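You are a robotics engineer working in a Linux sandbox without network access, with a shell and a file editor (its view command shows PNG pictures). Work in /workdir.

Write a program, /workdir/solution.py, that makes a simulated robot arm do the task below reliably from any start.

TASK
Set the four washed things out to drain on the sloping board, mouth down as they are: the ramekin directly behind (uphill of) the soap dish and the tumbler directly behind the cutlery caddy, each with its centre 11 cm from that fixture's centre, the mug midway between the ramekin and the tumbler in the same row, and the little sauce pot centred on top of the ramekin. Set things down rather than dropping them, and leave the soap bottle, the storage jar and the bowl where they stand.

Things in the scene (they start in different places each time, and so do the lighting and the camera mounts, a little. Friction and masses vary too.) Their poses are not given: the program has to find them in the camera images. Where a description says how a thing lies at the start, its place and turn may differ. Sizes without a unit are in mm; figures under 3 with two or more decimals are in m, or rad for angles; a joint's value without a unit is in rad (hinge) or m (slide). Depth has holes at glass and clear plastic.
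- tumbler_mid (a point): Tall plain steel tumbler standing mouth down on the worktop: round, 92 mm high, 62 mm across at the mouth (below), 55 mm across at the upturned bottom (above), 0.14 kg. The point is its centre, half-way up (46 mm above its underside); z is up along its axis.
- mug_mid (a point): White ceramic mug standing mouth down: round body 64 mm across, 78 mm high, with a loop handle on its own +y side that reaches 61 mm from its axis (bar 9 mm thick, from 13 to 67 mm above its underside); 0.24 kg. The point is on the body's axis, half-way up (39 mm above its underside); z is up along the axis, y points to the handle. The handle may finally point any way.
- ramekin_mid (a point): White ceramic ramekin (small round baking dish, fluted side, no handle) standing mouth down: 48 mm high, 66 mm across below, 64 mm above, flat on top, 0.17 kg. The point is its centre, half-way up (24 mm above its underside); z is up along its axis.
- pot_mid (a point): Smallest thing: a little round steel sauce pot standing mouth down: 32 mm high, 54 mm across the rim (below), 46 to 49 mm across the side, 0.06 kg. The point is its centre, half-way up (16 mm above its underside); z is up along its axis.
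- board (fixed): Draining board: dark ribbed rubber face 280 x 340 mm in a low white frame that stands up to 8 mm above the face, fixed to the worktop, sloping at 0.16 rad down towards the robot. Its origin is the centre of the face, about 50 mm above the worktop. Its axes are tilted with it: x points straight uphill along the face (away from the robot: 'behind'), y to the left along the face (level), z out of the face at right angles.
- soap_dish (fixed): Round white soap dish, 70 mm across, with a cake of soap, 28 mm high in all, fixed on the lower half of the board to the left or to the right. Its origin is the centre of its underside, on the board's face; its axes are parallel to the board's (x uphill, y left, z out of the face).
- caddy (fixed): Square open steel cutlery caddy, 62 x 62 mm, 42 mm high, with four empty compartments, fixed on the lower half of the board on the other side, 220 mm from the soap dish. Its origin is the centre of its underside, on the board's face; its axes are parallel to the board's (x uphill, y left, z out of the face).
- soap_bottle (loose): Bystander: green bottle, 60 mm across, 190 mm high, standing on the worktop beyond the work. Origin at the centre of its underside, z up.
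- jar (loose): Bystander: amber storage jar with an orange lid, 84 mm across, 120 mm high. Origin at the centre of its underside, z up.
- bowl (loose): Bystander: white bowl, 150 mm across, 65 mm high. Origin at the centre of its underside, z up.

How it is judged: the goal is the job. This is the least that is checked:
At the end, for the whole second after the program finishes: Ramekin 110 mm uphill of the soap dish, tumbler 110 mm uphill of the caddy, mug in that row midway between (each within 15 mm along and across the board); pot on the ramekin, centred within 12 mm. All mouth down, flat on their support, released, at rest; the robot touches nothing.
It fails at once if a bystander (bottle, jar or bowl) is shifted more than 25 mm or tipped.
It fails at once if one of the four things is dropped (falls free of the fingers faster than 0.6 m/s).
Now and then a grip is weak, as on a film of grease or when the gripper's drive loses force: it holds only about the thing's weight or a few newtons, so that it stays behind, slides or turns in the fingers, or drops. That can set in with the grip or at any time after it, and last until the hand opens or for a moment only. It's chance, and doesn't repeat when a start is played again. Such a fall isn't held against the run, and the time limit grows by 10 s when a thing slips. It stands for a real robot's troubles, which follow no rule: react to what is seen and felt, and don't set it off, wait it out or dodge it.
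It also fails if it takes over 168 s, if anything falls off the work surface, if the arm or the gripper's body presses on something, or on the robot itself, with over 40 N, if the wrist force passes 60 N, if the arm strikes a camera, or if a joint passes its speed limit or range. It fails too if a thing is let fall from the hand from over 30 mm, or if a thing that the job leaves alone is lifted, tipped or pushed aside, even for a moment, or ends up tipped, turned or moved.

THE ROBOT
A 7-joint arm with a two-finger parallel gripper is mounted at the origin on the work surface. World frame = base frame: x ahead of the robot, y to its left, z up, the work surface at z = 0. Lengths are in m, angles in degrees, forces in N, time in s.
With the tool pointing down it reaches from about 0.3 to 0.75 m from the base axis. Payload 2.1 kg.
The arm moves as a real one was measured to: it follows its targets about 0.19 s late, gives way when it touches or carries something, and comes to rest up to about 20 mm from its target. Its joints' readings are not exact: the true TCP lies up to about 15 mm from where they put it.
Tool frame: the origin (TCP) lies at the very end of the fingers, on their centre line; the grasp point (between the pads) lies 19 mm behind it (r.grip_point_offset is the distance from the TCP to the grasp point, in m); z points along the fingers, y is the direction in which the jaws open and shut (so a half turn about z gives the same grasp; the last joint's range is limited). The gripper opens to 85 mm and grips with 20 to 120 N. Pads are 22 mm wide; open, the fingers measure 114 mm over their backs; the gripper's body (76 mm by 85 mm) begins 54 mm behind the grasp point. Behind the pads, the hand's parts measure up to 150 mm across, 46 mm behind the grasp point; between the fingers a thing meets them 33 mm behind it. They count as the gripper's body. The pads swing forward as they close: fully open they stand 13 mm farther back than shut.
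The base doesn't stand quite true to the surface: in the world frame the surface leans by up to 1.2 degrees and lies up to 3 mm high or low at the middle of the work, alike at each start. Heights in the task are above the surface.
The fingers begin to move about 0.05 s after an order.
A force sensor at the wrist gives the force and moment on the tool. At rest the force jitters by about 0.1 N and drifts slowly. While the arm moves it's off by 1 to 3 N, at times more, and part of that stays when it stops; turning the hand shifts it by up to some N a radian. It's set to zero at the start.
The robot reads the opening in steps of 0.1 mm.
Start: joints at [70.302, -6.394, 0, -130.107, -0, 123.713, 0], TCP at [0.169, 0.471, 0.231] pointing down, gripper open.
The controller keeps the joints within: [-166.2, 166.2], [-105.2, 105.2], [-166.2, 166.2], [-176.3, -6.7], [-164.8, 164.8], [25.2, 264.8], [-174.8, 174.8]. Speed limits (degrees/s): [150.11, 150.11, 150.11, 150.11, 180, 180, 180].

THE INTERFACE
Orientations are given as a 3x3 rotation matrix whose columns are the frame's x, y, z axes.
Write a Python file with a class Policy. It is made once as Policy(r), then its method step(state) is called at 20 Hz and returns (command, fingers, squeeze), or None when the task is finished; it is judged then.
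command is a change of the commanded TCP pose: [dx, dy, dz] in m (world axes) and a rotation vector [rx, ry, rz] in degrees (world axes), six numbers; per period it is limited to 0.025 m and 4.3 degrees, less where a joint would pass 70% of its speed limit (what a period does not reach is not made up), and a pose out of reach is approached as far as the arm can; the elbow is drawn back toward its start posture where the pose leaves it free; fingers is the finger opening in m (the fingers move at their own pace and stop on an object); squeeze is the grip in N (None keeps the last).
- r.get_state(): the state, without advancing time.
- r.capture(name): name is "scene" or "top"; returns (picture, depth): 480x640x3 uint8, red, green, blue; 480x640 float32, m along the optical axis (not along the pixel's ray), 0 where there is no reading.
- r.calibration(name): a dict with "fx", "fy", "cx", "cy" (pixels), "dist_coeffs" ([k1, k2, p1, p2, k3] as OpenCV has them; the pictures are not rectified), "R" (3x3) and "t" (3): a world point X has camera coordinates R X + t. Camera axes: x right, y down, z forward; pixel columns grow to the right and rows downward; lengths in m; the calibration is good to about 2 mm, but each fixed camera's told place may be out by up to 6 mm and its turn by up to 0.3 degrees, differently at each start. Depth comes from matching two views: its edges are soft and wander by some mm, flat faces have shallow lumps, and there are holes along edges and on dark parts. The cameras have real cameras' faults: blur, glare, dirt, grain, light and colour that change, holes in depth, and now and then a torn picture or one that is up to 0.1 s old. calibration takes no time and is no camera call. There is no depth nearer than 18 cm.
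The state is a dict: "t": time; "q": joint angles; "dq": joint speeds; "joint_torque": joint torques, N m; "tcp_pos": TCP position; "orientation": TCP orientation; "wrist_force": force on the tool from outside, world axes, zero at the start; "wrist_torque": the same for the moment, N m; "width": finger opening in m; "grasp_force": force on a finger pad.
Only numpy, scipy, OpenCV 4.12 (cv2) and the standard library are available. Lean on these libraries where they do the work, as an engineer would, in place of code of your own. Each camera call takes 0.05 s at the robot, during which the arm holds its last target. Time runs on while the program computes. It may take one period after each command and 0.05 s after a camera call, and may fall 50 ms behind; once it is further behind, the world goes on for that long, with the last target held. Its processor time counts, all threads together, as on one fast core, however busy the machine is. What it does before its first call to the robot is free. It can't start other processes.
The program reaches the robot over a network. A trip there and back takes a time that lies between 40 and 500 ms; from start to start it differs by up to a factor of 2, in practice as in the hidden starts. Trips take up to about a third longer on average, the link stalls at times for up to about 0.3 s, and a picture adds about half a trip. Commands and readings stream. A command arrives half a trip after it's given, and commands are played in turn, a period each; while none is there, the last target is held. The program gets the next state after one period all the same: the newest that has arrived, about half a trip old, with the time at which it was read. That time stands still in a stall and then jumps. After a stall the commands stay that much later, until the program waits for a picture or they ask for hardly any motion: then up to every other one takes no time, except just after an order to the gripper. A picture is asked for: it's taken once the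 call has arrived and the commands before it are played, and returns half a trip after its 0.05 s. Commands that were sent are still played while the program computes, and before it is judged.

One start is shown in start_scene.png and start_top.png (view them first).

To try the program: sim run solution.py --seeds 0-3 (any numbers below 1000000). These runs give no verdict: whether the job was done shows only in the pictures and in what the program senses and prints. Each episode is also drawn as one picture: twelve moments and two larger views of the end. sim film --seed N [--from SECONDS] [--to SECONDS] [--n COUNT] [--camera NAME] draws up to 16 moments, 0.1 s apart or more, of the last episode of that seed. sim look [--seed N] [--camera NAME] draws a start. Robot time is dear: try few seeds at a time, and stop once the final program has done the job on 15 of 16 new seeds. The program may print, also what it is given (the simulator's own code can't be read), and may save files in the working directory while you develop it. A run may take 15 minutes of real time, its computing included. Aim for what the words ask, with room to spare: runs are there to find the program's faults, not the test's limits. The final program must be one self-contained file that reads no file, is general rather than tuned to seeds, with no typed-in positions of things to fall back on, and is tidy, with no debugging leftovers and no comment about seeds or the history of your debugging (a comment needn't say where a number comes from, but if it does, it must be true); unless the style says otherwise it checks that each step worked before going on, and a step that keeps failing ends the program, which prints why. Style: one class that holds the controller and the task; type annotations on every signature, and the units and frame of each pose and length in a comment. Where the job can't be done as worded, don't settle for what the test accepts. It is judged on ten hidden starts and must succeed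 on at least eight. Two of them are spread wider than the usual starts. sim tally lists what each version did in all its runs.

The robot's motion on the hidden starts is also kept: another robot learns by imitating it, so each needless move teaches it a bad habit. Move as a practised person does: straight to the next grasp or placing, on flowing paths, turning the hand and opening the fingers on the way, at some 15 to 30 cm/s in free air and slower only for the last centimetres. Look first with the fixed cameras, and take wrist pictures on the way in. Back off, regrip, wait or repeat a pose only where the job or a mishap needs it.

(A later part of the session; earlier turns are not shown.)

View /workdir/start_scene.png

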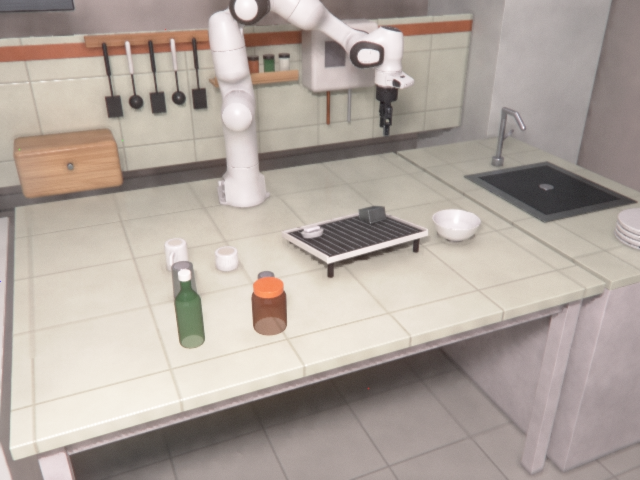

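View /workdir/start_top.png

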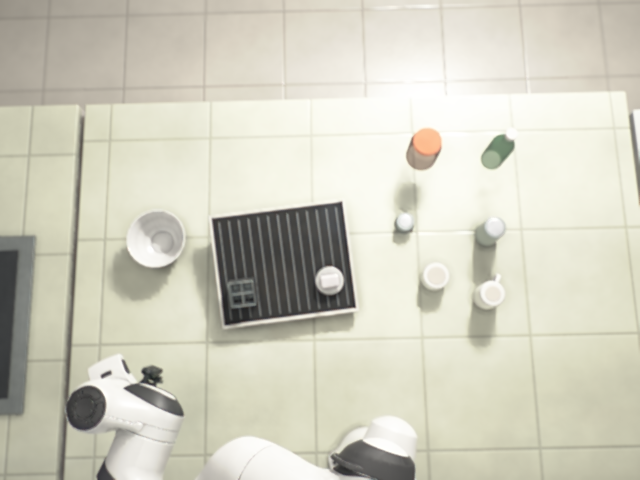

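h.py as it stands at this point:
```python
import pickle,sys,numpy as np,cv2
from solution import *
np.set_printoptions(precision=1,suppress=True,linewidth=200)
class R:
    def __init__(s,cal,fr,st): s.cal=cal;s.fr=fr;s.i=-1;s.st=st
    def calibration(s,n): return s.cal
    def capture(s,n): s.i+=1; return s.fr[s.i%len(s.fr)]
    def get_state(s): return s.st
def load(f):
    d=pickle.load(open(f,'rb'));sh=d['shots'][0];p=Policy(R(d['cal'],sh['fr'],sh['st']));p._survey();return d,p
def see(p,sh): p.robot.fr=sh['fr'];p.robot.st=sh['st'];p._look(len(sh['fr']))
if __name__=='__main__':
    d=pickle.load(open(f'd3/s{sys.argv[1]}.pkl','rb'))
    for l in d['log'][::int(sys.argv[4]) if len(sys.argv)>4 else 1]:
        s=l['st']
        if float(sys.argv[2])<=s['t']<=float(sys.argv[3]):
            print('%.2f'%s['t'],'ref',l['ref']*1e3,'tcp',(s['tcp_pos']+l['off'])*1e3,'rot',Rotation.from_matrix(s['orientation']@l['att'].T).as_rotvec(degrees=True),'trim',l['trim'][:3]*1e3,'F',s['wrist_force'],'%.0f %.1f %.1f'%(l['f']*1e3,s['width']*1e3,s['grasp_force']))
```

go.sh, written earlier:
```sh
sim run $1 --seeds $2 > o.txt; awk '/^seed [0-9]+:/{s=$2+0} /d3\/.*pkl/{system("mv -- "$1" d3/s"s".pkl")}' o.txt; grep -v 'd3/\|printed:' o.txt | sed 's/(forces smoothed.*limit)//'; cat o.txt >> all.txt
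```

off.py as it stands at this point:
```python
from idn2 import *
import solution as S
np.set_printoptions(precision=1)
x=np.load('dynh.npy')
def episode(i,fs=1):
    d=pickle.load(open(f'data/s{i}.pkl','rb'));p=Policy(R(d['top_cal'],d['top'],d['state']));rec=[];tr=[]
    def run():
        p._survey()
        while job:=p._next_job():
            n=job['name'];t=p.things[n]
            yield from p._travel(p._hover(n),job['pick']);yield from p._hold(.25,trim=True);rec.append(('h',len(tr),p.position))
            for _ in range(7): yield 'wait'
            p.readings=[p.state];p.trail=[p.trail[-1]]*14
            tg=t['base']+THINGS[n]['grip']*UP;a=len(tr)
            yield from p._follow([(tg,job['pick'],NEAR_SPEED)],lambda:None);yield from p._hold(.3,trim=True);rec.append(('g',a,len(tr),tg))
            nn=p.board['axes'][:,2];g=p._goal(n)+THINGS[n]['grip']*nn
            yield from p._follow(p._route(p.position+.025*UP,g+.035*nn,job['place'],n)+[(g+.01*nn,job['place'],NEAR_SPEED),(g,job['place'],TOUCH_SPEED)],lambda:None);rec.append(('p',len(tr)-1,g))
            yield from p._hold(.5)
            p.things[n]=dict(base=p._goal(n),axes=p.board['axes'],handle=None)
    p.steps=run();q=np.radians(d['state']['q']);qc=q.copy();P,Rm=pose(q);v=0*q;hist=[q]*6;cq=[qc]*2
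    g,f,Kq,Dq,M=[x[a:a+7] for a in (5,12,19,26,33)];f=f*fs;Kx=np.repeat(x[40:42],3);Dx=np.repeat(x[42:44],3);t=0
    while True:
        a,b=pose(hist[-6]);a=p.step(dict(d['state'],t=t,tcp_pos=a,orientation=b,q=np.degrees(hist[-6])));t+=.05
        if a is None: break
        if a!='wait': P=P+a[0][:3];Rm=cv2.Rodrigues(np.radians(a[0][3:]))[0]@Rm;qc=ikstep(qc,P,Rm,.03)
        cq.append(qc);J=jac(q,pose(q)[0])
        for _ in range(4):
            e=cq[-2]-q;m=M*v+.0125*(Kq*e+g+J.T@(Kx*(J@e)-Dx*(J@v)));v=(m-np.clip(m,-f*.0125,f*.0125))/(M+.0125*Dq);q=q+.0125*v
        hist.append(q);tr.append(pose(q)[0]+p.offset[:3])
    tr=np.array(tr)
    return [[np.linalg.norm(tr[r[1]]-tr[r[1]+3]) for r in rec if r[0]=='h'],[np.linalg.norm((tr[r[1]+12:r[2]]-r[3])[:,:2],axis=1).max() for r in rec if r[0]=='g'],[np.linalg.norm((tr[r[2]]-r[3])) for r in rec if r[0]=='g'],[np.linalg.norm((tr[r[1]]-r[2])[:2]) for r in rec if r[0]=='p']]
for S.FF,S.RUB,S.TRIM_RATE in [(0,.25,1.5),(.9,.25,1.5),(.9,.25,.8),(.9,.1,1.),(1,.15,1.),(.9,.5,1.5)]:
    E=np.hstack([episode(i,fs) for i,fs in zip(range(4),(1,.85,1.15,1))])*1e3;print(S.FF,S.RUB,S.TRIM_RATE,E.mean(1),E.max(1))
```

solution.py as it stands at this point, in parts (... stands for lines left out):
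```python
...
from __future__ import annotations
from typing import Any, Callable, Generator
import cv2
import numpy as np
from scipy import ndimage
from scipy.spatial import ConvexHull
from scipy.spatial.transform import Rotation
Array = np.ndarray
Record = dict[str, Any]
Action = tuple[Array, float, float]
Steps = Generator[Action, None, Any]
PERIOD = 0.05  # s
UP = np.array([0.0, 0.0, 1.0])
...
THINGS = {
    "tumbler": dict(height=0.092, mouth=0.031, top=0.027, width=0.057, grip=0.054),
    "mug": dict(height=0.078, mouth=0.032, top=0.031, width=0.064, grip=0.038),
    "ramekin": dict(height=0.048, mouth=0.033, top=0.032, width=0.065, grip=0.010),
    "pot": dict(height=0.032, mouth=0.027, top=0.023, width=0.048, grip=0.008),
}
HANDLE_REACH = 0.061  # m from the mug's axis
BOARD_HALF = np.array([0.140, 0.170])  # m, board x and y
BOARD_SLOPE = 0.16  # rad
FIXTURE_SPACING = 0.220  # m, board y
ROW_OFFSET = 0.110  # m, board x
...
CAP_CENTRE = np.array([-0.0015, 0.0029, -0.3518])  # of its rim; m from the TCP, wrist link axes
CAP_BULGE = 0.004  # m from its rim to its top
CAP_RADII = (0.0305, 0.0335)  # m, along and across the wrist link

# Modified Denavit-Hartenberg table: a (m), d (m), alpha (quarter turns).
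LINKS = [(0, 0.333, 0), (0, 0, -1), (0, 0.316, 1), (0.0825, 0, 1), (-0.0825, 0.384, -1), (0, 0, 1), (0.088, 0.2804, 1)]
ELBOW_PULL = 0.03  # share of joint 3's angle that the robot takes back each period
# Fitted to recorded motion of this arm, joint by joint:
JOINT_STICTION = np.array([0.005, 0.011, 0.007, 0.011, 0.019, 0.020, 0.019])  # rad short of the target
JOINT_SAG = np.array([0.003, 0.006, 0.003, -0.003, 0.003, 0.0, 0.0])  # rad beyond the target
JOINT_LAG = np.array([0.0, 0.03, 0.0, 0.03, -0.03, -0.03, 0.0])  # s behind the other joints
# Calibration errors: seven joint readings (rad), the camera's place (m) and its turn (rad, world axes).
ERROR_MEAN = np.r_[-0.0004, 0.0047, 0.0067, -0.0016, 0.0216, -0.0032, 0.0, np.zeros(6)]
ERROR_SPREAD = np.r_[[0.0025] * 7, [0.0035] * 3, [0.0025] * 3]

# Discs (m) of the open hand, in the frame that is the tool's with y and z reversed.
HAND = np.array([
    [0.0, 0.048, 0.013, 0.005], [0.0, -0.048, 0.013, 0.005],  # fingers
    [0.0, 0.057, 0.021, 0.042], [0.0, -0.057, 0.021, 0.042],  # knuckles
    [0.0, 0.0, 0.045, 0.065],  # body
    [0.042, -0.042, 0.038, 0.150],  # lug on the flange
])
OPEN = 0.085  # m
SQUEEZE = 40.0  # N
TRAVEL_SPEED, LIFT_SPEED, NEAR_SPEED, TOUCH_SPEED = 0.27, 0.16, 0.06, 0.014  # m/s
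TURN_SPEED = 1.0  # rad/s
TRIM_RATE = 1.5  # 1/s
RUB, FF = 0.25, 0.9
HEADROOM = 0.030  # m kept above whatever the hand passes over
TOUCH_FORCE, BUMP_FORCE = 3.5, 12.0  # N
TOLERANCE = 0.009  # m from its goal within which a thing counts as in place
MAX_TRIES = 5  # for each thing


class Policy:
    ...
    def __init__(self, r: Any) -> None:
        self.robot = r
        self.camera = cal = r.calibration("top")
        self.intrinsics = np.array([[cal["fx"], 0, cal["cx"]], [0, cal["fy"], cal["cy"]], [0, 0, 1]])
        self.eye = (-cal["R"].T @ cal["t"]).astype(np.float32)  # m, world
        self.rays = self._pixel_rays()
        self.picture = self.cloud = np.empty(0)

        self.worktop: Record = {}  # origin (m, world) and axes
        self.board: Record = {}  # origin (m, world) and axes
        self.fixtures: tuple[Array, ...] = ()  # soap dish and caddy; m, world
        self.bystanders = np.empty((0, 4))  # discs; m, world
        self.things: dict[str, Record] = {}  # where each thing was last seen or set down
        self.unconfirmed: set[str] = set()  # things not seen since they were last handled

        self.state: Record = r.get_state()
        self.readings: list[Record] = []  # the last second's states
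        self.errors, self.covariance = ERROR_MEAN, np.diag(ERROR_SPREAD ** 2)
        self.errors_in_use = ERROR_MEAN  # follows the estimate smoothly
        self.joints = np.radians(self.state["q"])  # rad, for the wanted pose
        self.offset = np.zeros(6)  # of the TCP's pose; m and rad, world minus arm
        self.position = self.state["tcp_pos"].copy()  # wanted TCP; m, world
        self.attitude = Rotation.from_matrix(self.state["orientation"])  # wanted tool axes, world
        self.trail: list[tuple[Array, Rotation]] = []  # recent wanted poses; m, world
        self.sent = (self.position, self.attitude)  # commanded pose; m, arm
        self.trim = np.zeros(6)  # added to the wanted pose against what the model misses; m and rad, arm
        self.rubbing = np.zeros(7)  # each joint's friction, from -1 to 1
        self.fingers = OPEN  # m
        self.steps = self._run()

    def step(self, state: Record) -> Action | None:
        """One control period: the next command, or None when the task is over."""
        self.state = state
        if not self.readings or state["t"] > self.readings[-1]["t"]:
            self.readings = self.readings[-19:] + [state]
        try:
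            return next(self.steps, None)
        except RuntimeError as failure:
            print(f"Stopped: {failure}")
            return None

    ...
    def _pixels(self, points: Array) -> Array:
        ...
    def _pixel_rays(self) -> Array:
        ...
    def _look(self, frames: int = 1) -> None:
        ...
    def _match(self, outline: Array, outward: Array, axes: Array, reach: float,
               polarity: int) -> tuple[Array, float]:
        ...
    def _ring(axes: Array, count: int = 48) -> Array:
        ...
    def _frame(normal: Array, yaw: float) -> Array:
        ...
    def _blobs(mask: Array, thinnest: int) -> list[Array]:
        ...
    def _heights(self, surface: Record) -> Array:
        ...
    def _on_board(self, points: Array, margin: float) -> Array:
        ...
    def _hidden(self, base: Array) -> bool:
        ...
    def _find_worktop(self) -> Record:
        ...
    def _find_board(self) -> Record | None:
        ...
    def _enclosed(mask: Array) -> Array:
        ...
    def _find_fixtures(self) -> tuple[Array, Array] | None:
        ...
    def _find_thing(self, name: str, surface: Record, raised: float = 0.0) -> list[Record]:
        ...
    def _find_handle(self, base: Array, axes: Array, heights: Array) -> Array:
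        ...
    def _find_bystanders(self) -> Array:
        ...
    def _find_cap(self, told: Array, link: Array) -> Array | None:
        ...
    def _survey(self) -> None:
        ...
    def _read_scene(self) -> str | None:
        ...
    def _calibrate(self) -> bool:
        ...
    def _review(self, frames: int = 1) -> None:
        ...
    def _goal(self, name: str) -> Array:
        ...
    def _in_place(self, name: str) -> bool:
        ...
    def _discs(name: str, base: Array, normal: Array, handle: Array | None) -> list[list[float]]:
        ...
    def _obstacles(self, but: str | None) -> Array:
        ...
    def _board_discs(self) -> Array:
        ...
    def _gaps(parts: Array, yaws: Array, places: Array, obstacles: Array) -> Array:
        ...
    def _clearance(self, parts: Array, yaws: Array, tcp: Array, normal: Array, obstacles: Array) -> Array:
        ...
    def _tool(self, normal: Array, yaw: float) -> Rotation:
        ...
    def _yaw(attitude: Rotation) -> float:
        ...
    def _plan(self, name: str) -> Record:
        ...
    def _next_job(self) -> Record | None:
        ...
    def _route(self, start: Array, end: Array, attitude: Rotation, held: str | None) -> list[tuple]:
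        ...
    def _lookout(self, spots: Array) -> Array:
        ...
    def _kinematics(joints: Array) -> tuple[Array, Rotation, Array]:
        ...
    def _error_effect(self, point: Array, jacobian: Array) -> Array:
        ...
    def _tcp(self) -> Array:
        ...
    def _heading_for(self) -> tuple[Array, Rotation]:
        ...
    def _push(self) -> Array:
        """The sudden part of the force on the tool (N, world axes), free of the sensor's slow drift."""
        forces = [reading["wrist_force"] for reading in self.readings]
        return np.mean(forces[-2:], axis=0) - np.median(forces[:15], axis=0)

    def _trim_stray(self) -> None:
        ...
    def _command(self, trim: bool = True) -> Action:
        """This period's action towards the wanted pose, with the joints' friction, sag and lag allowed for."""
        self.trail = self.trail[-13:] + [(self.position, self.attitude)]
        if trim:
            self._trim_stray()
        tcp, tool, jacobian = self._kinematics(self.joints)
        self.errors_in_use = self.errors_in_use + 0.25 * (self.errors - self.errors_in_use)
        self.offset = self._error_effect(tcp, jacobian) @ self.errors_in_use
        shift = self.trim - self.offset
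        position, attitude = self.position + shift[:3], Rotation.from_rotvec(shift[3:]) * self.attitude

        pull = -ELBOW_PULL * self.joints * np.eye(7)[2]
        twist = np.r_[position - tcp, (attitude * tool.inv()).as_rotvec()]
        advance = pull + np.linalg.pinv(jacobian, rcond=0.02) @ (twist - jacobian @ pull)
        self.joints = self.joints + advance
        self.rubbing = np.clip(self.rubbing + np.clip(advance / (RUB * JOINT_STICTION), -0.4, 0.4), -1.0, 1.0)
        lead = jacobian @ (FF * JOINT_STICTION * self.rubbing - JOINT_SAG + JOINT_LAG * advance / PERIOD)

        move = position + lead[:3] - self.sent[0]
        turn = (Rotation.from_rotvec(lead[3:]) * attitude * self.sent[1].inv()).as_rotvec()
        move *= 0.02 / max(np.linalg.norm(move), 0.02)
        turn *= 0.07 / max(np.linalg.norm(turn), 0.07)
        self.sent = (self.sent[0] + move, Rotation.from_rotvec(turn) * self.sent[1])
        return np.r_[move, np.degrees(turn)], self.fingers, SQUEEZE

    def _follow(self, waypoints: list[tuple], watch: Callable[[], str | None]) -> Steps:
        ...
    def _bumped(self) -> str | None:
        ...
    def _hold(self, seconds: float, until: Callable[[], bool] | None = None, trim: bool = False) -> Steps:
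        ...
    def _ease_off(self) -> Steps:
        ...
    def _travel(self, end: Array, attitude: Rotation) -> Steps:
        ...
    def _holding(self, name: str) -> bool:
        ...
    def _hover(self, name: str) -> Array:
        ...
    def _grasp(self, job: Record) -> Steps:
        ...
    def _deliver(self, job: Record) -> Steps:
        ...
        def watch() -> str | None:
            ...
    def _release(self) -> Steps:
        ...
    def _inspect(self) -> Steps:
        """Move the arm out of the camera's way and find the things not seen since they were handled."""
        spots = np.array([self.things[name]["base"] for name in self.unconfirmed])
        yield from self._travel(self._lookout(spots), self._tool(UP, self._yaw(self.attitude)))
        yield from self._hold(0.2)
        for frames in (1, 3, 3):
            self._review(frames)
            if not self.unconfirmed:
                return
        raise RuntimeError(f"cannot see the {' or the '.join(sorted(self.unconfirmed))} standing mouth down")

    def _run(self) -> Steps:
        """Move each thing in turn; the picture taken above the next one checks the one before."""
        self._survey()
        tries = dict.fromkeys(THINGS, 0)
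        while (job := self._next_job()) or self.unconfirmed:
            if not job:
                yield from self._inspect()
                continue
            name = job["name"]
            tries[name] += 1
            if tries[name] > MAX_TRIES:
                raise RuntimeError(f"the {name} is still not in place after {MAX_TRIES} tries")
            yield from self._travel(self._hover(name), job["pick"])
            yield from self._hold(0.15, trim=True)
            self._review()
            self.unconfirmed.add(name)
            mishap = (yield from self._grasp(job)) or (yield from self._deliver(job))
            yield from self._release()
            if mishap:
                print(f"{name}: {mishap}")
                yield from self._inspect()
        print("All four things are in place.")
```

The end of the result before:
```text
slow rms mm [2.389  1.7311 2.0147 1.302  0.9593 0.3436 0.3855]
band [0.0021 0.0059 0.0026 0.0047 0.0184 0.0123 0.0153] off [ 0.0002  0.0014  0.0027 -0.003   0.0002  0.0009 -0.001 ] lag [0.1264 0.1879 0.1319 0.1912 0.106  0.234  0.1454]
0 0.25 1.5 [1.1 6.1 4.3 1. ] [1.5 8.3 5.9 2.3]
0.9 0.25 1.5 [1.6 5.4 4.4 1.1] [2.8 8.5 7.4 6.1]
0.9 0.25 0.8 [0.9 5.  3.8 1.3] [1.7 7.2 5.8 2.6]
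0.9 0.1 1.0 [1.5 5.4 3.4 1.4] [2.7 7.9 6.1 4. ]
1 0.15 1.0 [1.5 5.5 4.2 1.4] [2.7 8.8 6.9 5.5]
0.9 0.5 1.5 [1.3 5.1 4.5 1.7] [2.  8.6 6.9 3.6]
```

```bash
cd /workdir; python3 - <<'E'
s=open('off.py').read()
s=s[:s.index('for S.FF')].replace("    tr=np.array(tr)\n","""    tr=np.array(tr)
    for r in rec:
        if r[0]=='g': print(((tr[r[1]-15:r[2]:3]-r[3])*1e3).T)
""")
exec(s);S.TRIM_RATE=0.;episode(0)
E
```

```text
[[-2.7  0.8  4.   5.   5.3  5.3  5.1  4.3 -0.1 -3.6 -3.9 -3.6 -3.4 -3.3 -3.  -3.  -3.  -2.7]
 [ 4.4 -0.6 -2.1 -2.9 -3.2 -3.2 -3.3 -3.4 -1.3  0.9  1.5  2.   2.3  2.3  1.7  0.7 -0.5 -0.8]
 [61.5 60.9 62.8 63.  63.  63.2 63.1 62.  55.9 45.7 36.3 27.2 18.3  9.8  3.2 -0.5 -1.1 -1.4]]
[[ 4.1  3.8  5.3  5.9  5.8  5.8  5.8  5.1  1.6 -2.3 -3.2 -3.6 -3.9 -3.9 -3.6 -3.2 -2.8 -2.6]
 [ 0.1 -3.3 -2.  -1.4 -1.5 -1.6 -1.6 -1.3  0.4  2.5  2.9  2.9  2.8  2.7  2.3  2.1  1.8  1.7]
 [68.5 66.8 66.5 66.6 66.7 66.7 66.6 65.2 58.8 48.9 39.7 30.6 21.7 13.   5.5  0.7 -1.  -1.1]]
[[-5.8 -1.7 -0.2  0.1  0.   0.  -0.1 -0.7 -1.9 -3.  -3.6 -3.9 -3.6 -2.4 -0.3  1.   1.8  2.1]
 [ 1.3  0.4 -0.4 -0.8 -1.  -1.  -1.2 -1.9 -2.3 -2.  -1.9 -1.9 -2.  -2.4 -3.1 -3.6 -3.8 -4. ]
 [61.7 58.4 58.9 59.4 59.4 59.4 59.4 58.7 55.5 47.8 37.8 28.3 19.9 13.2  8.7  5.8  5.2  5.3]]
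[[-6.2 -3.3 -1.1 -0.6 -0.6 -0.6 -0.6 -0.4  0.1 -0.3  0.   0.3  0.9  2.   3.1  3.5  3.6]
 [-1.  -2.6 -1.2 -1.  -1.1 -1.1 -1.1 -1.2 -1.6 -1.5 -1.7 -1.8 -2.  -2.5 -2.9 -3.2 -3.2]
 [48.7 45.4 45.1 45.4 45.5 45.5 45.5 45.4 43.5 36.8 28.4 19.5 11.7  6.8  5.1  5.   5. ]]
```

```bash
cd /workdir; cat > ed.py <<'E'
s=open('solution.py').read()
def rep(a,b):
    global s
    assert s.count(a)==1,(s.count(a),a)
    s=s.replace(a,b);open('solution.py','w').write(s)
def between(a,b,new):
    global s
    i=s.index(a);j=s.index(b,i) if b else len(s);s=s[:i]+new+s[j:];open('solution.py','w').write(s)
E
python3 - <<'E'
from ed import *
between('# Fitted to recorded','# Calibration errors','''# The arm's springs and friction, fitted to its recorded motion.
JOINT_STIFFNESS = np.array([41.2, 30.0, 51.8, 17.4, 29.2, 25.4, 9.7])  # N m/rad
TOOL_STIFFNESS = np.repeat([83.0, 3.4], 3)  # N/m and N m/rad
JOINT_FRICTION = np.array([0.21, 0.48, 0.37, 0.29, 0.67, 0.63, 0.21])  # N m
JOINT_BIAS = np.array([0.23, 0.32, 0.18, -0.18, 0.10, 0.0, -0.02])  # N m
JOINT_DRAG = np.array([0.0, 1.0, 0.0, 1.0, -1.0, -0.8, 0.0])  # N m s/rad beyond the lag that all joints share
''')
rep("advance / (RUB * JOINT_STICTION)","advance / RUB")
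between("        lead = jacobian @","\n\n        move","""        torque = FF * JOINT_FRICTION * self.rubbing - JOINT_BIAS + JOINT_DRAG * advance / PERIOD
        lead = jacobian @ np.linalg.solve(np.diag(JOINT_STIFFNESS) + jacobian.T * TOOL_STIFFNESS @ jacobian, torque)""")
E
sed -i 's/in \[(0,.25,1.5).*\]:/in [(0,.002,1.),(1,.002,0),(1,.0005,0),(.9,.002,.8),(.9,.001,.8),(.9,.004,.8),(.9,.002,1.3),(.7,.002,.8)]:/' off.py; python3 off.py
```

```text
0 0.002 1.0 [0.8 5.  2.9 1.9] [1.  7.7 5.1 3. ]
1 0.002 0 [0.2 1.6 1.1 0.5] [0.9 2.4 2.  1.6]
1 0.0005 0 [0.2 1.6 0.8 0.5] [1.  2.4 1.4 1.3]
0.9 0.002 0.8 [0.5 1.7 1.1 0.8] [1.  2.9 1.9 1.3]
0.9 0.001 0.8 [0.5 1.8 1.1 0.8] [1.1 3.  2.  1.3]
0.9 0.004 0.8 [0.6 1.8 1.  0.8] [0.9 2.6 1.6 1.2]
0.9 0.002 1.3 [0.8 1.9 1.3 0.8] [1.1 3.6 2.6 1.7]
0.7 0.002 0.8 [0.7 2.2 1.3 0.9] [1.2 3.6 2.2 1.4]
```

```bash
cd /workdir; python3 - <<'E'
from ed import *
rep("TRIM_RATE = 1.5  # 1/s\nRUB, FF = 0.25, 0.9\n","TRIM_RATE = 0.9  # 1/s\n")
rep("advance / RUB","advance / 0.002");rep("FF * JOINT","0.9 * JOINT")
rep("0.06, 0.014","0.06, 0.022");rep("self.readings[-19:]","self.readings[-29:]");rep("forces[:15]","forces[:20]");rep("the last second's states","the last 1.5 s of states")
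rep("self._hold(0.15, trim=True)","self._hold(0.2)")
E
cat solution.py dbg.py > dev.py; bash go.sh dev.py 0-2
```

```text
seed 0: ran (52.1 s, 0.39 s of it while the program computed)
  peaks : {'wrist_N': 10.09, 'joint_speed': 0.27}
    7.9 grasp tumbler None [ 441.3 -368.7    4.9] yaw 65>65 clr 34 err [ 1.3  0.1 -0.5] w 55.9
    12.6   place tumbler None [ 2.3 -4.5 -1.5] w 55.9
    18.8 grasp mug None [ 374.9 -227.7    5.2] yaw 60>50 clr 25 err [0.9 0.3 0.4] w 62.8
    22.3   place mug None [-1.  -2.9 -0.6] w 62.8
    28.6 grasp ramekin None [ 639.2 -272.1    1.4] yaw 50>55 clr 16 err [0.5 0.1 1.4] w 63.9
    28.6   place ramekin it ran into something [ 142.  -351.2  -80.9] w 63.5
    ramekin: it ran into something
    36.2 grasp ramekin None [ 639.2 -272.     1.4] yaw 50>60 clr 16 err [ 0.5 -0.7  0.5] w 63.5
    39.7   place ramekin None [-0.4 -4.1 -2. ] w 63.5
    44.8 grasp pot None [ 543.  -215.     2.6] yaw 60>60 clr 26 err [0.5 0.8 1. ] w 46.1
    48.2   place pot None [ 3.8  0.2 -1.1] w 46.1
    All four things are in place.
    END {'tumbler': [0.3, -3.7], 'mug': [-3.1, -3.2], 'ramekin': [-0.6, -4.3], 'pot': [6.8, -5.9]} cal [-0.9  1.9 -0.9  0.3  0.2 -0.6 -0.   3.4  1.4  2.4  0.5 -0.6 -0.9]
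seed 1: ran (62.34 s, 0.29 s of it while the program computed)
  peaks : {'wrist_N': 10.82, 'joint_speed': 0.3}
    7.5 grasp tumbler None [ 367.2 -221.2   -0.1] yaw 65>65 clr 34 err [1.8 0.1 0. ] w 55.7
    11.6   place tumbler None [ 0.7 -3.4  0.6] w 55.7
    18.6 grasp mug None [ 345.  -405.6    0.5] yaw 45>55 clr 28 err [1.3 1.2 1.3] w 62.8
    23.0   place mug None [-1.2 -3.3  0.8] w 62.8
    29.1 grasp ramekin None [ 512.6 -261.9   -2.4] yaw 55>55 clr 27 err [0.8 0.  2.5] w 63.7
    32.6   place ramekin None [-1.5 -3.5  0.4] w 63.7
    38.2 grasp pot None [ 608.5 -215.5   -4. ] yaw 70>70 clr 26 err [1.  0.2 1.8] w 46.1
    41.8   place pot None [ 2.9 -1.9  1. ] w 46.1
    48.0 grasp pot None [509.  173.8 101.9] yaw 65>65 clr 26 err [-0.1 -0.3 -0.2] w 46.3
    50.1   place pot None [ 0.2  2.7 -0.1] w 46.3
    56.3 grasp pot None [494.4 169.4  99.7] yaw 60>60 clr 26 err [-0.4  0.1 -0.5] w 45.9
    58.4   place pot None [ 1.   1.5 -0.1] w 45.9
    All four things are in place.
    END {'tumbler': [-0.9, -2.6], 'mug': [-4.7, -6.0], 'ramekin': [-3.4, -3.4], 'pot': [6.7, 5.6]} cal [ 0.5  2.5  0.5  1.6  0.2 -1.8 -0.1 -2.6  5.2 -1.7  3.   1.6 -0.2]
seed 2: ran (76.96 s, 0.58 s of it while the program computed)
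  peaks : {'wrist_N': 8.72, 'joint_speed': 0.3}
    7.6 grasp tumbler None [ 571.3 -222.9    0.9] yaw 65>65 clr 34 err [ 1.1 -0.7  0.1] w 55.9
    11.3   place tumbler None [-0.  -3.  -1.5] w 55.7
    16.8 grasp mug None [ 442.9 -208.8    2.2] yaw 60>40 clr 25 err [0.4 0.7 0.2] w 63.1
    19.9   place mug None [-0.8 -2.5  0.7] w 62.6
    25.6 grasp ramekin None [ 583.2 -419.9    1.9] yaw 35>35 clr 27 err [ 1.  -0.2  2.1] w 63.5
    29.1   place ramekin None [-0.  -2.2 -3. ] w 63.5
    34.3 grasp pot None [ 470.  -321.2    2.5] yaw 30>30 clr 26 err [1.  0.1 2.4] w 46.1
    37.5   place pot None [ 2.  -1.8 -2.2] w 46.1
    44.2 grasp pot None [556.5 -25.8 108.4] yaw 30>30 clr 26 err [ 0.5 -0.3 -0.5] w 46.1
    46.3   place pot None [ 0.9  1.5 -0.8] w 46.1
    53.7 grasp pot None [535.5 -28.4 105.3] yaw 25>25 clr 26 err [ 0.4  0.2 -0.1] w 46.3
    55.8   place pot None [ 0.8  1.2 -1.2] w 46.3
    62.3 grasp pot None [551.9 -23.5 107.6] yaw 30>30 clr 26 err [ 0.2  0.1 -0.5] w 46.1
    64.4   place pot None [ 0.4  2.2 -0.8] w 46.1
    70.7 grasp pot None [537.7 -41.  106.1] yaw 25>25 clr 26 err [ 0.5 -0.1  0.2] w 46.3
    72.9   place pot None [ 1.8 -0.3 -0.9] w 46.3
    Stopped: the pot is still not in place after 5 tries
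    END {'tumbler': [-3.2, -4.2], 'mug': [-1.5, -1.6], 'ramekin': [-2.4, -4.3], 'pot': [9.5, 3.6]} cal [-0.8  1.5  0.9  2.5 -0.4 -1.7 -0.1  4.1  0.4  0.4  0.1 -2.2 -0.6]
seed 0 drawn, picture: /workdir/pics/film_20_0.png
seed 1 drawn, picture: /workdir/pics/film_20_1.png
seed 2 drawn, picture: /workdir/pics/film_20_2.png
3 run
```

View /workdir/pics/film_20_2.png

```bash
cd /workdir; mkdir -p r1; cp d3/s[0-2].pkl r1; python3 h.py 0 9.9 13.6 2; echo; python3 h.py 0 27.6 29; echo;  python3 h.py 2 36.2 38.6 2; cat > t2.py <<'E'
from h import *
ims=[];hs=[]
for i in range(3):
    d,p=load(f'r1/s{i}.pkl');ax=p.board['axes']
    for sh in d['shots']:
        see(p,sh);g=p._goal('ramekin');F=p._find_thing('pot',p.board,.048);Rk=p._find_thing('ramekin',p.board)
        if Rk: p.things['ramekin']=Rk[0]
        if not F: continue
        c=p._pixels(g+.06*UP).astype(int);print(i,[(f['base']-p._goal('pot'))@ax*1e3 for f in F])
        cr=lambda a:cv2.resize(a[c[1]-25:c[1]+25,c[0]-25:c[0]+25],None,fx=5,fy=5,interpolation=cv2.INTER_CUBIC)
        im=cr(p.picture[...,::-1]).clip(0,255).astype(np.uint8);h=cv2.applyColorMap((cr(np.nan_to_num(p._heights(p.board)))*2550).clip(0,255).astype(np.uint8),cv2.COLORMAP_TURBO)
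        for b,col in((F[0]['base'],(0,0,255)),(p._goal('pot'),(0,255,0))):
          for q in p._pixels(b+.029*ax[:,2]+.023*p._ring(ax,20)):
            for a in (im,h): cv2.circle(a,tuple(((q-c+25.5)*5).astype(int).tolist()),1,col,-1)
        ims.append(np.vstack([im,h]))
cv2.imwrite('pics/a.png',np.hstack(ims[:8]))
E
python3 t2.py
```

View /workdir/pics/a.png

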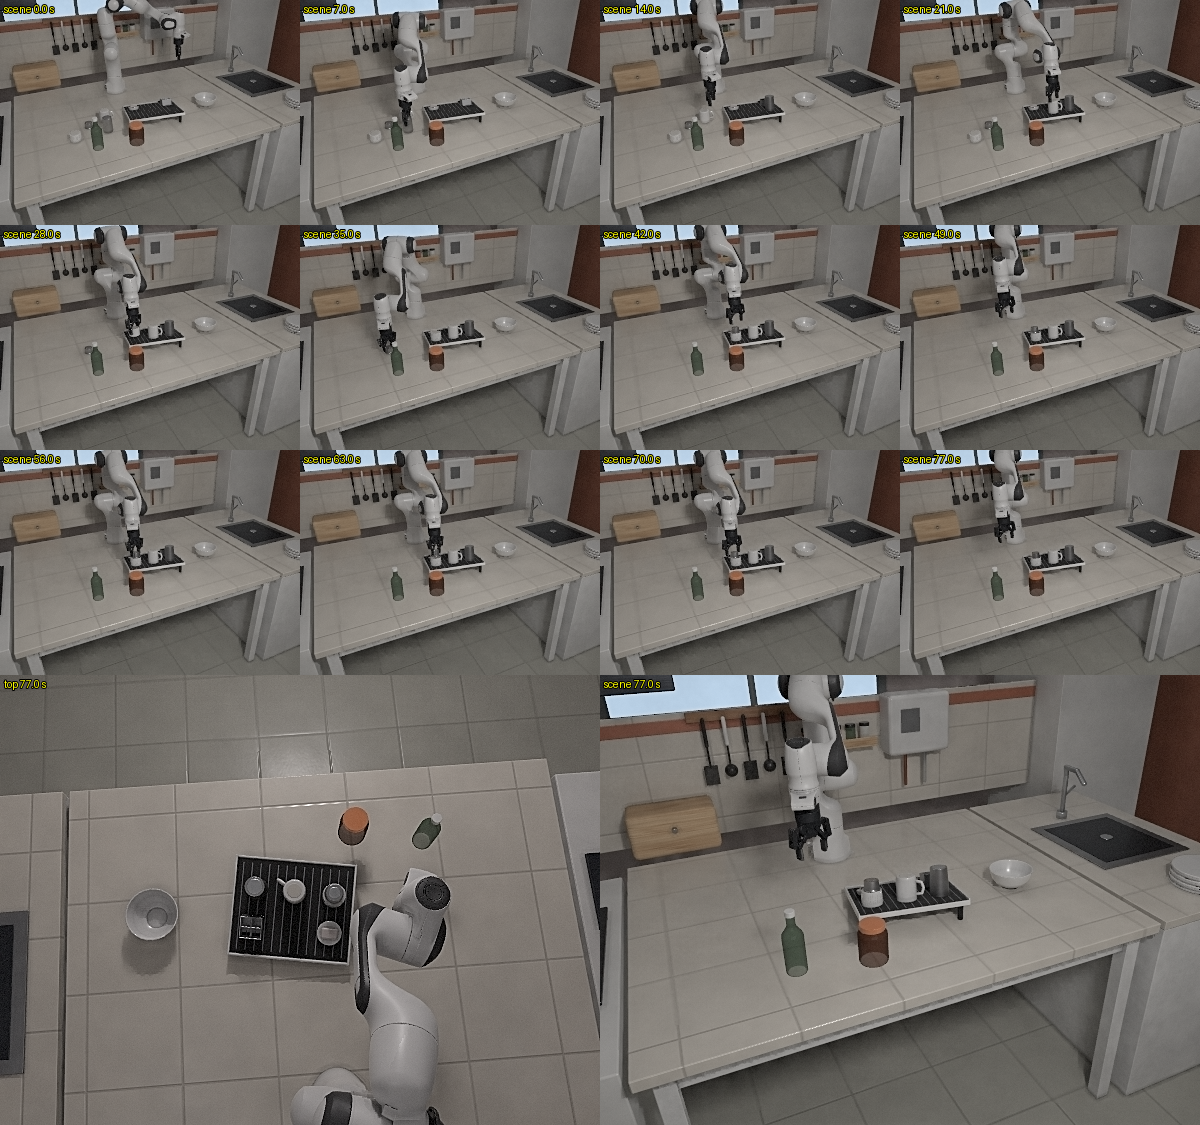

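```text
9.94 ref [522.1  -0.4 160.3] tcp [ 499.5 -112.   160.1] rot [-0.4  1.6  1.1] trim [ 1.2 -1.   0.1] F [ 0.1  0.7 -2.1] 32 55.9 45.1
10.03 ref [527.8  26.  159.6] tcp [504.5 -87.9 159.1] rot [-0.5  1.6  1.1] trim [ 1.2 -1.   0.1] F [ 1.   1.5 -2.6] 32 55.9 45.1
10.13 ref [533.5  52.4 158.8] tcp [509.6 -61.9 158.9] rot [-0.5  1.6  1.1] trim [ 1.2 -1.   0.1] F [ 0.9  0.3 -2.8] 32 55.9 45.1
10.24 ref [539.2  78.8 158. ] tcp [514.8 -33.8 159. ] rot [-0.6  1.4  1. ] trim [ 1.2 -1.   0.1] F [-0.9  1.2 -0.6] 32 55.9 45.1
10.33 ref [544.9 105.1 157.2] tcp [518.8  -9.9 158.4] rot [-0.7  1.3  1. ] trim [ 1.2 -1.   0.1] F [ 0.9 -0.4 -1.9] 32 55.9 45.1
10.44 ref [550.6 131.5 156.5] tcp [524.2  18.3 157.8] rot [-0.7  1.1  1. ] trim [ 1.2 -1.   0.1] F [-0.2  1.2 -1.2] 32 55.9 45.1
10.53 ref [556.3 157.9 155.7] tcp [529.2  42.2 157.3] rot [-0.7  1.1  1. ] trim [ 1.2 -1.   0.1] F [ 0.9 -0.5 -0.7] 32 55.9 45.1
10.63 ref [562.  184.2 154.9] tcp [534.7  68.3 156.7] rot [-0.7  1.   1. ] trim [ 1.2 -1.   0.1] F [ 1.4 -1.5 -1.4] 32 55.9 45.1
10.73 ref [567.7 210.6 154.1] tcp [540.6  94.6 156.3] rot [-0.6  0.9  1. ] trim [ 1.2 -1.   0.1] F [ 0.9 -0.9 -1.2] 32 55.9 45.1
10.83 ref [573.4 237.  153.3] tcp [547.  121.2 155.8] rot [-0.5  0.7  1. ] trim [ 1.2 -1.   0.1] F [ 0.2 -0.6 -1.8] 32 55.9 45.1
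10.94 ref [579.  262.9 152.1] tcp [553.5 150.  155.1] rot [-0.4  0.5  1. ] trim [ 1.2 -1.   0.1] F [ 1.  -0.7 -1.6] 32 55.9 45.1
11.03 ref [584.2 286.5 150. ] tcp [558.8 174.2 154.4] rot [-0.3  0.5  1. ] trim [ 1.2 -1.   0.1] F [ 0.8 -0.7 -1. ] 32 55.9 45.1
11.14 ref [588.3 304.5 146.5] tcp [565.  202.7 153.6] rot [-0.3  0.3  1. ] trim [ 1.2 -1.   0.1] F [-0.5 -0.1 -0.9] 32 55.9 45.1
11.23 ref [591.2 315.3 141.6] tcp [570.1 227.1 153. ] rot [-0.2  0.1  1. ] trim [ 1.2 -1.   0.1] F [-0.   0.8 -1. ] 32 55.9 45.1
11.33 ref [592.8 319.7 136. ] tcp [575.3 253.8 152.1] rot [-0.2 -0.2  1. ] trim [ 1.2 -1.   0.1] F [-0.3 -0.  -1.2] 32 55.9 45.1
11.44 ref [593.8 320.5 130.3] tcp [580.3 280.9 150.3] rot [-0.1 -0.5  1. ] trim [ 1.2 -1.   0.1] F [ 0.4 -0.2 -2.2] 32 55.9 45.1
11.53 ref [594.5 320.4 125.2] tcp [583.9 299.4 147.2] rot [-0.2 -0.7  1. ] trim [ 1.2 -1.   0.1] F [ 0.5  0.6 -1.1] 32 55.9 45.1
11.63 ref [595.1 320.2 121.1] tcp [587.2 313.1 142. ] rot [-0.2 -0.9  1. ] trim [ 1.2 -1.3  0. ] F [0.4 0.6 0.1] 32 55.9 45.1
11.73 ref [595.6 320.1 118. ] tcp [589.1 319.3 135.1] rot [-0.4 -0.8  0.9] trim [ 1.4 -1.9  0.1] F [ 1.2  0.2 -0.9] 32 55.9 45.1
11.84 ref [595.9 320.  115.6] tcp [590.5 319.8 127.5] rot [-0.7 -0.6  0.9] trim [ 1.7 -2.1  0.2] F [ 0.3 -0.1 -1.3] 32 55.9 45.1
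11.94 ref [596.2 319.9 113.4] tcp [592.6 318.1 121.5] rot [-0.8 -0.6  0.7] trim [ 1.8 -1.8  0.4] F [ 1.2 -0.1 -1.6] 32 55.9 45.1
12.03 ref [596.5 319.9 111.2] tcp [594.2 316.2 117.2] rot [-0.8 -0.7  0.6] trim [ 1.8 -1.3  0.8] F [ 0.5 -0.5 -1.9] 32 55.9 45.1
12.13 ref [596.8 319.8 109.1] tcp [595.5 314.8 113.7] rot [-0.9 -0.8  0.5] trim [ 1.7 -0.7  1.1] F [ 0.7 -0.1 -1.6] 32 55.9 45.1
12.24 ref [597.2 319.7 106.9] tcp [596.6 313.9 111.3] rot [-1.  -0.9  0.5] trim [ 1.6 -0.1  1.3] F [ 0.5  0.2 -1.3] 32 55.9 45.1
12.33 ref [597.5 319.6 104.7] tcp [597.3 313.5 110. ] rot [-0.9 -1.   0.4] trim [1.5 0.5 1.3] F [-2.6 -0.5  5. ] 32 55.9 46.0
12.43 ref [597.  319.8 108.2] tcp [597.7 314.2 110. ] rot [-0.8 -1.   0.3] trim [1.5 0.5 1.3] F [-2.  -0.8  3.5] 32 55.9 45.7
12.54 ref [596.7 319.8 109.8] tcp [597.8 314.3 110. ] rot [-0.8 -1.   0.3] trim [1.5 0.5 1.3] F [-2.2 -1.4  3.7] 32 55.9 45.6
12.63 ref [596.7 319.8 109.8] tcp [597.8 314.5 110. ] rot [-0.8 -0.9  0.3] trim [1.5 0.5 1.3] F [-3.2 -2.   5.6] 85 55.9 45.8
12.74 ref [596.7 319.8 109.8] tcp [598.  314.7 110.1] rot [-0.9 -1.   0.3] trim [1.5 0.5 1.3] F [-1.8 -1.9  2.4] 85 55.9 45.5
12.83 ref [596.7 319.8 109.8] tcp [598.1 314.9 110.1] rot [-0.9 -1.   0.4] trim [1.5 0.5 1.3] F [ 0.3 -0.5  0.4] 85 55.9 45.3
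12.94 ref [596.7 319.8 110.1] tcp [598.2 315.6 110.5] rot [-0.9 -1.   0.4] trim [1.4 0.9 1.3] F [ 0.6 -0.3  0.1] 85 68.8 0.0
13.03 ref [596.4 319.9 112.2] tcp [598.6 316.5 111.2] rot [-0.8 -1.   0.4] trim [1.2 1.1 1.1] F [ 0.8 -0.2  0.2] 85 81.0 0.0
13.13 ref [595.6 320.1 117.9] tcp [598.9 317.  111.6] rot [-0.8 -1.1  0.4] trim [0.9 1.3 0.9] F [0.7 0.  0.4] 85 85.0 0.0
13.24 ref [594.1 320.5 128. ] tcp [598.9 317.1 111.6] rot [-0.8 -1.1  0.4] trim [0.7 1.5 0.9] F [ 0.7 -0.1  0.1] 85 85.0 0.0
13.34 ref [592.2 320.5 141.5] tcp [598.9 317.3 111.5] rot [-0.8 -1.   0.5] trim [0.5 1.7 0.8] F [ 0.5 -0.2  0.1] 85 85.0 0.0
13.44 ref [589.3 317.7 155. ] tcp [598.8 317.8 112.2] rot [-0.8 -1.1  0.5] trim [0.3 1.9 0.8] F [ 0.1  0.3 -0.2] 85 85.0 0.0
13.54 ref [584.8 309.3 165.4] tcp [599.2 319.2 115.4] rot [-0.7 -1.5  0.7] trim [-0.1  1.9  0.7] F [ 0.7  0.6 -0.8] 85 85.0 0.0

27.60 ref [ 639.3 -272.    12.4] tcp [ 637.7 -269.8   44.4] rot [-1.3  0.1  0.9] trim [1.2 0.  1.3] F [ 1.9 -0.3  0.5] 85 85.0 0.0
27.66 ref [ 639.3 -272.    11.8] tcp [ 637.6 -269.9   41.1] rot [-1.3  0.1  0.9] trim [ 1.3 -0.1  1.3] F [ 2.1 -0.3  0.3] 85 85.0 0.0
27.71 ref [ 639.3 -272.    11.6] tcp [ 637.5 -269.9   38. ] rot [-1.3  0.1  0.9] trim [ 1.4 -0.1  1.3] F [ 1.9 -0.5  0.4] 85 85.0 0.0
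27.75 ref [ 639.3 -272.    11.5] tcp [ 637.4 -270.    35.2] rot [-1.3  0.1  0.9] trim [ 1.5 -0.2  1.3] F [ 1.9 -0.8  0.6] 85 85.0 0.0
27.80 ref [ 639.3 -272.    11.4] tcp [ 637.3 -270.    31.9] rot [-1.3  0.1  0.9] trim [ 1.6 -0.3  1.3] F [ 2.1 -0.3  0.3] 85 85.0 0.0
27.85 ref [ 639.3 -272.    11.4] tcp [ 637.2 -270.1   28.5] rot [-1.3  0.1  0.9] trim [ 1.7 -0.4  1.2] F [ 1.5 -0.7  0.3] 85 85.0 0.0
27.91 ref [ 639.3 -272.    11.4] tcp [ 637.1 -270.2   24.8] rot [-1.3  0.1  0.9] trim [ 1.8 -0.5  1.2] F [ 2.7 -1.1 -0. ] 85 85.0 0.0
27.95 ref [ 639.3 -272.    11.4] tcp [ 637.1 -270.2   22.3] rot [-1.3  0.1  0.9] trim [ 1.9 -0.5  1.2] F [ 1.9 -1.2  0.1] 85 85.0 0.0
28.00 ref [ 639.3 -272.    11.4] tcp [ 637.2 -270.3   19.5] rot [-1.3  0.1  0.9] trim [ 1.9 -0.5  1.2] F [ 2.2 -0.5  0. ] 40 85.0 0.0
28.06 ref [ 639.3 -272.    11.4] tcp [ 637.2 -270.4   16.8] rot [-1.3  0.1  0.9] trim [ 1.9 -0.5  1.2] F [ 2.4 -0.8  0.1] 40 85.0 0.0
28.11 ref [ 639.3 -272.    11.4] tcp [ 637.4 -270.5   14.9] rot [-1.3  0.1  0.9] trim [ 1.9 -0.5  1.2] F [ 2.  -0.6 -0.1] 40 85.0 0.0
28.15 ref [ 639.3 -272.    11.4] tcp [ 637.5 -270.6   13.7] rot [-1.3  0.1  0.9] trim [ 1.9 -0.5  1.2] F [ 2.4 -0.4 -0.7] 40 85.0 0.0
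28.20 ref [ 639.3 -272.    11.4] tcp [ 637.7 -270.8   12.6] rot [-1.3  0.1  0.9] trim [ 1.9 -0.5  1.2] F [ 1.8 -0.6 -0.5] 40 85.0 0.0
28.25 ref [ 639.3 -272.    11.4] tcp [ 637.9 -270.9   11.9] rot [-1.3  0.1  0.9] trim [ 1.9 -0.5  1.2] F [ 1.9 -0.7 -0.5] 40 85.0 0.0
28.30 ref [ 639.3 -272.    11.4] tcp [ 638.1 -271.    11.6] rot [-1.3  0.   0.9] trim [ 1.9 -0.5  1.2] F [ 2.  -0.4 -0.1] 40 85.0 0.0
28.35 ref [ 639.3 -272.    11.4] tcp [ 638.3 -271.1   11.6] rot [-1.3  0.   0.9] trim [ 1.9 -0.5  1.2] F [ 2.1 -0.6 -0.1] 40 85.0 0.0
28.41 ref [ 639.3 -272.    11.4] tcp [ 638.6 -271.3   11.9] rot [-1.3 -0.   0.9] trim [ 1.9 -0.5  1.2] F [ 2.1 -0.8  0.2] 40 85.0 0.0
28.45 ref [ 639.3 -272.    11.4] tcp [ 638.9 -271.4   12.1] rot [-1.3 -0.   0.9] trim [ 1.9 -0.5  1.2] F [ 2.  -0.6 -0.2] 40 83.6 0.0
28.50 ref [ 639.3 -272.    11.4] tcp [ 639.2 -271.6   12.4] rot [-1.3 -0.1  0.9] trim [ 1.9 -0.5  1.2] F [ 2.1 -0.8  0.1] 40 77.3 0.0
28.55 ref [ 639.3 -272.    11.4] tcp [ 639.4 -271.7   12.6] rot [-1.3 -0.1  0.9] trim [ 1.9 -0.5  1.2] F [ 2.2 -0.8 -0.1] 40 70.4 0.0
28.60 ref [ 639.3 -272.    11.5] tcp [ 639.8 -271.9   12.9] rot [-1.4 -0.2  0.9] trim [ 1.9 -0.5  1.2] F [-7.5  4.8 34.8] 40 63.9 36.3
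28.65 ref [ 639.3 -272.    11.5] tcp [ 641.2 -272.5   14.6] rot [-1.5 -0.4  0.9] trim [ 1.9 -0.5  1.2] F [ 3.9 -1.  -0.2] 85 63.5 48.4
28.71 ref [ 639.3 -272.    11.5] tcp [ 641.4 -272.5   14.4] rot [-1.4 -0.4  0.9] trim [ 1.9 -0.5  1.2] F [ 2.4 -0.2 -1. ] 85 63.5 48.4
28.76 ref [ 639.3 -272.    11.5] tcp [ 641.  -272.3   13.6] rot [-1.4 -0.3  0.9] trim [ 1.9 -0.5  1.2] F [ 2.2 -0.4 -0.9] 85 63.5 48.4
28.81 ref [ 639.3 -272.    11.5] tcp [ 641.1 -272.3   13.4] rot [-1.4 -0.3  0.9] trim [ 1.9 -0.5  1.2] F [ 2.7 -0.6 -0.7] 85 63.5 48.4
28.85 ref [ 639.3 -272.    11.5] tcp [ 641.1 -272.3   13.4] rot [-1.4 -0.3  0.9] trim [ 1.9 -0.5  1.2] F [ 1.8 -0.3  0. ] 85 63.5 48.5
28.90 ref [ 639.3 -272.    11.5] tcp [ 641.1 -272.3   13.3] rot [-1.4 -0.3  0.9] trim [ 1.9 -0.5  1.2] F [ 2.  -0.2  1.6] 85 63.5 48.7
28.96 ref [ 639.3 -272.    11.5] tcp [ 641.1 -272.3   13.3] rot [-1.4 -0.3  0.9] trim [ 1.9 -0.5  1.2] F [ 1.8 -0.2  1.5] 85 63.5 48.7

36.23 ref [542.7 -30.1 137.5] tcp [530.2 -86.3 146.8] rot [-0.4  1.4  0.9] trim [0.5 0.  0.5] F [-0.6  0.   0.5] 23 46.1 42.3
36.33 ref [543.5 -30.2 132.3] tcp [534.6 -63.  149.2] rot [-0.5  0.8  0.9] trim [0.5 0.  0.5] F [-1.4  0.2  0.6] 23 46.1 42.3
36.42 ref [544.2 -30.3 128.1] tcp [538.  -43.9 149. ] rot [-0.6  0.3  0.9] trim [0.5 0.  0.5] F [-0.8  0.1 -1.5] 23 46.1 42.3
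36.52 ref [544.6 -30.4 124.8] tcp [539.9 -31.9 146.9] rot [-0.7  0.   1. ] trim [ 0.5 -0.6 -0. ] F [-0.8  0.3 -0. ] 23 46.1 42.3
36.62 ref [545.  -30.5 122.3] tcp [541.3 -27.4 142.5] rot [-0.7 -0.1  0.9] trim [ 0.4 -1.2 -0.1] F [-1.1 -0.2 -0.3] 23 46.1 42.3
36.73 ref [545.3 -30.6 120.1] tcp [542.3 -27.5 136.5] rot [-0.7 -0.1  0.8] trim [ 0.4 -1.5 -0.1] F [-1.2 -0.4 -0.2] 23 46.1 42.3
36.83 ref [545.7 -30.6 117.9] tcp [543.  -28.9 130.5] rot [-0.7 -0.1  0.7] trim [ 0.5 -1.6 -0.1] F [-0.8 -0.5 -0.5] 23 46.1 42.3
36.92 ref [546.  -30.7 115.8] tcp [543.5 -30.6 125.2] rot [-0.6 -0.1  0.7] trim [ 0.6 -1.4  0. ] F [-1.  -0.9 -0.5] 23 46.1 42.3
37.02 ref [546.3 -30.8 113.6] tcp [543.9 -32.2 121.3] rot [-0.6 -0.1  0.6] trim [ 0.8 -1.1  0.1] F [-0.9 -0.6 -0.3] 23 46.1 42.3
37.12 ref [546.6 -30.8 111.4] tcp [544.3 -33.4 118.7] rot [-0.6 -0.1  0.6] trim [ 0.9 -0.7  0.1] F [-0.5 -0.7 -0.4] 23 46.1 42.3
37.23 ref [546.9 -30.9 109.2] tcp [544.7 -33.8 116.8] rot [-0.7 -0.1  0.6] trim [ 1.  -0.4  0.1] F [-0.9 -0.9 -0.8] 23 46.1 42.3
37.33 ref [546.7 -30.8 111. ] tcp [545.2 -33.7 115.3] rot [-0.7 -0.2  0.6] trim [ 1.  -0.2  0.1] F [-3.9 -0.6  7.4] 23 46.1 43.4
37.42 ref [546.1 -30.7 114.6] tcp [546.2 -33.5 115.4] rot [-0.8 -0.4  0.6] trim [ 1.  -0.2  0.1] F [-2.3 -0.4  2.6] 23 46.1 42.7
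37.52 ref [546.  -30.7 115.3] tcp [546.9 -33.3 115.5] rot [-0.8 -0.6  0.6] trim [ 1.  -0.2  0.1] F [-2.5 -0.8  3.7] 85 46.1 42.7
37.62 ref [546.  -30.7 115.3] tcp [547.8 -33.  115.5] rot [-0.9 -0.7  0.6] trim [ 1.  -0.2  0.1] F [-2.6 -1.1  5.3] 85 46.1 42.9
37.73 ref [546.  -30.7 115.3] tcp [548.1 -32.9 115.6] rot [-0.9 -0.8  0.6] trim [ 1.  -0.2  0.1] F [-2.  -0.9  3.6] 85 46.1 42.7
37.83 ref [546.  -30.7 115.3] tcp [548.1 -32.9 115.6] rot [-0.9 -0.8  0.6] trim [ 1.  -0.2  0.1] F [-0.6 -0.9  0.5] 85 46.7 26.6
37.92 ref [546.  -30.7 115.6] tcp [548.  -33.1 115.5] rot [-0.9 -0.8  0.6] trim [0.8 0.  0.1] F [-0.9 -1.2  0.5] 85 60.4 0.0
38.02 ref [545.7 -30.6 117.7] tcp [548.  -33.5 115.5] rot [-1.  -0.8  0.6] trim [0.7 0.3 0.1] F [-0.9 -1.1  0.6] 85 74.4 0.0
38.12 ref [544.8 -30.4 123.4] tcp [548.  -33.8 115.5] rot [-1.  -0.8  0.6] trim [0.5 0.6 0. ] F [-0.8 -1.1  0.2] 85 84.9 0.0
38.23 ref [543.3 -30.6 133.4] tcp [548.  -33.9 115.5] rot [-1.  -0.8  0.5] trim [0.3 0.9 0. ] F [-1.  -1.1  0.1] 85 85.0 0.0
38.33 ref [540.1 -33.  145.8] tcp [548.1 -33.7 115.5] rot [-1.  -1.   0.6] trim [0.1 1.2 0. ] F [-1.  -1.   0.2] 85 85.0 0.0
38.42 ref [534.1 -40.5 157.7] tcp [548.3 -33.2 115.8] rot [-1.1 -1.4  0.6] trim [-0.1  1.4 -0. ] F [-1.  -1.3 -0. ] 85 85.0 0.0
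38.52 ref [524.8 -54.1 167. ] tcp [548.6 -32.7 117.8] rot [-1.3 -2.3  0.5] trim [-0.2  1.5 -0. ] F [-0.9 -0.7 -0.6] 85 85.0 0.0
0 [array([-11.1, 109.4,   0. ])]
0 [array([ -9.8, 113.8,   0. ])]
0 [array([ 6.8, -5.9,  0. ])]
1 [array([ 7.1, -5.9,  0. ])]
1 [array([-8.2, -7.6,  0. ])]
1 [array([ 6.7,  5.6, -0. ])]
2 [array([9. , 7.2, 0. ])]
2 [array([-11.5,   1.2,   0. ])]
2 [array([4. , 8.7, 0. ])]
2 [array([ -7.2, -10.9,   0. ])]
2 [array([9.5, 3.6, 0. ])]
```

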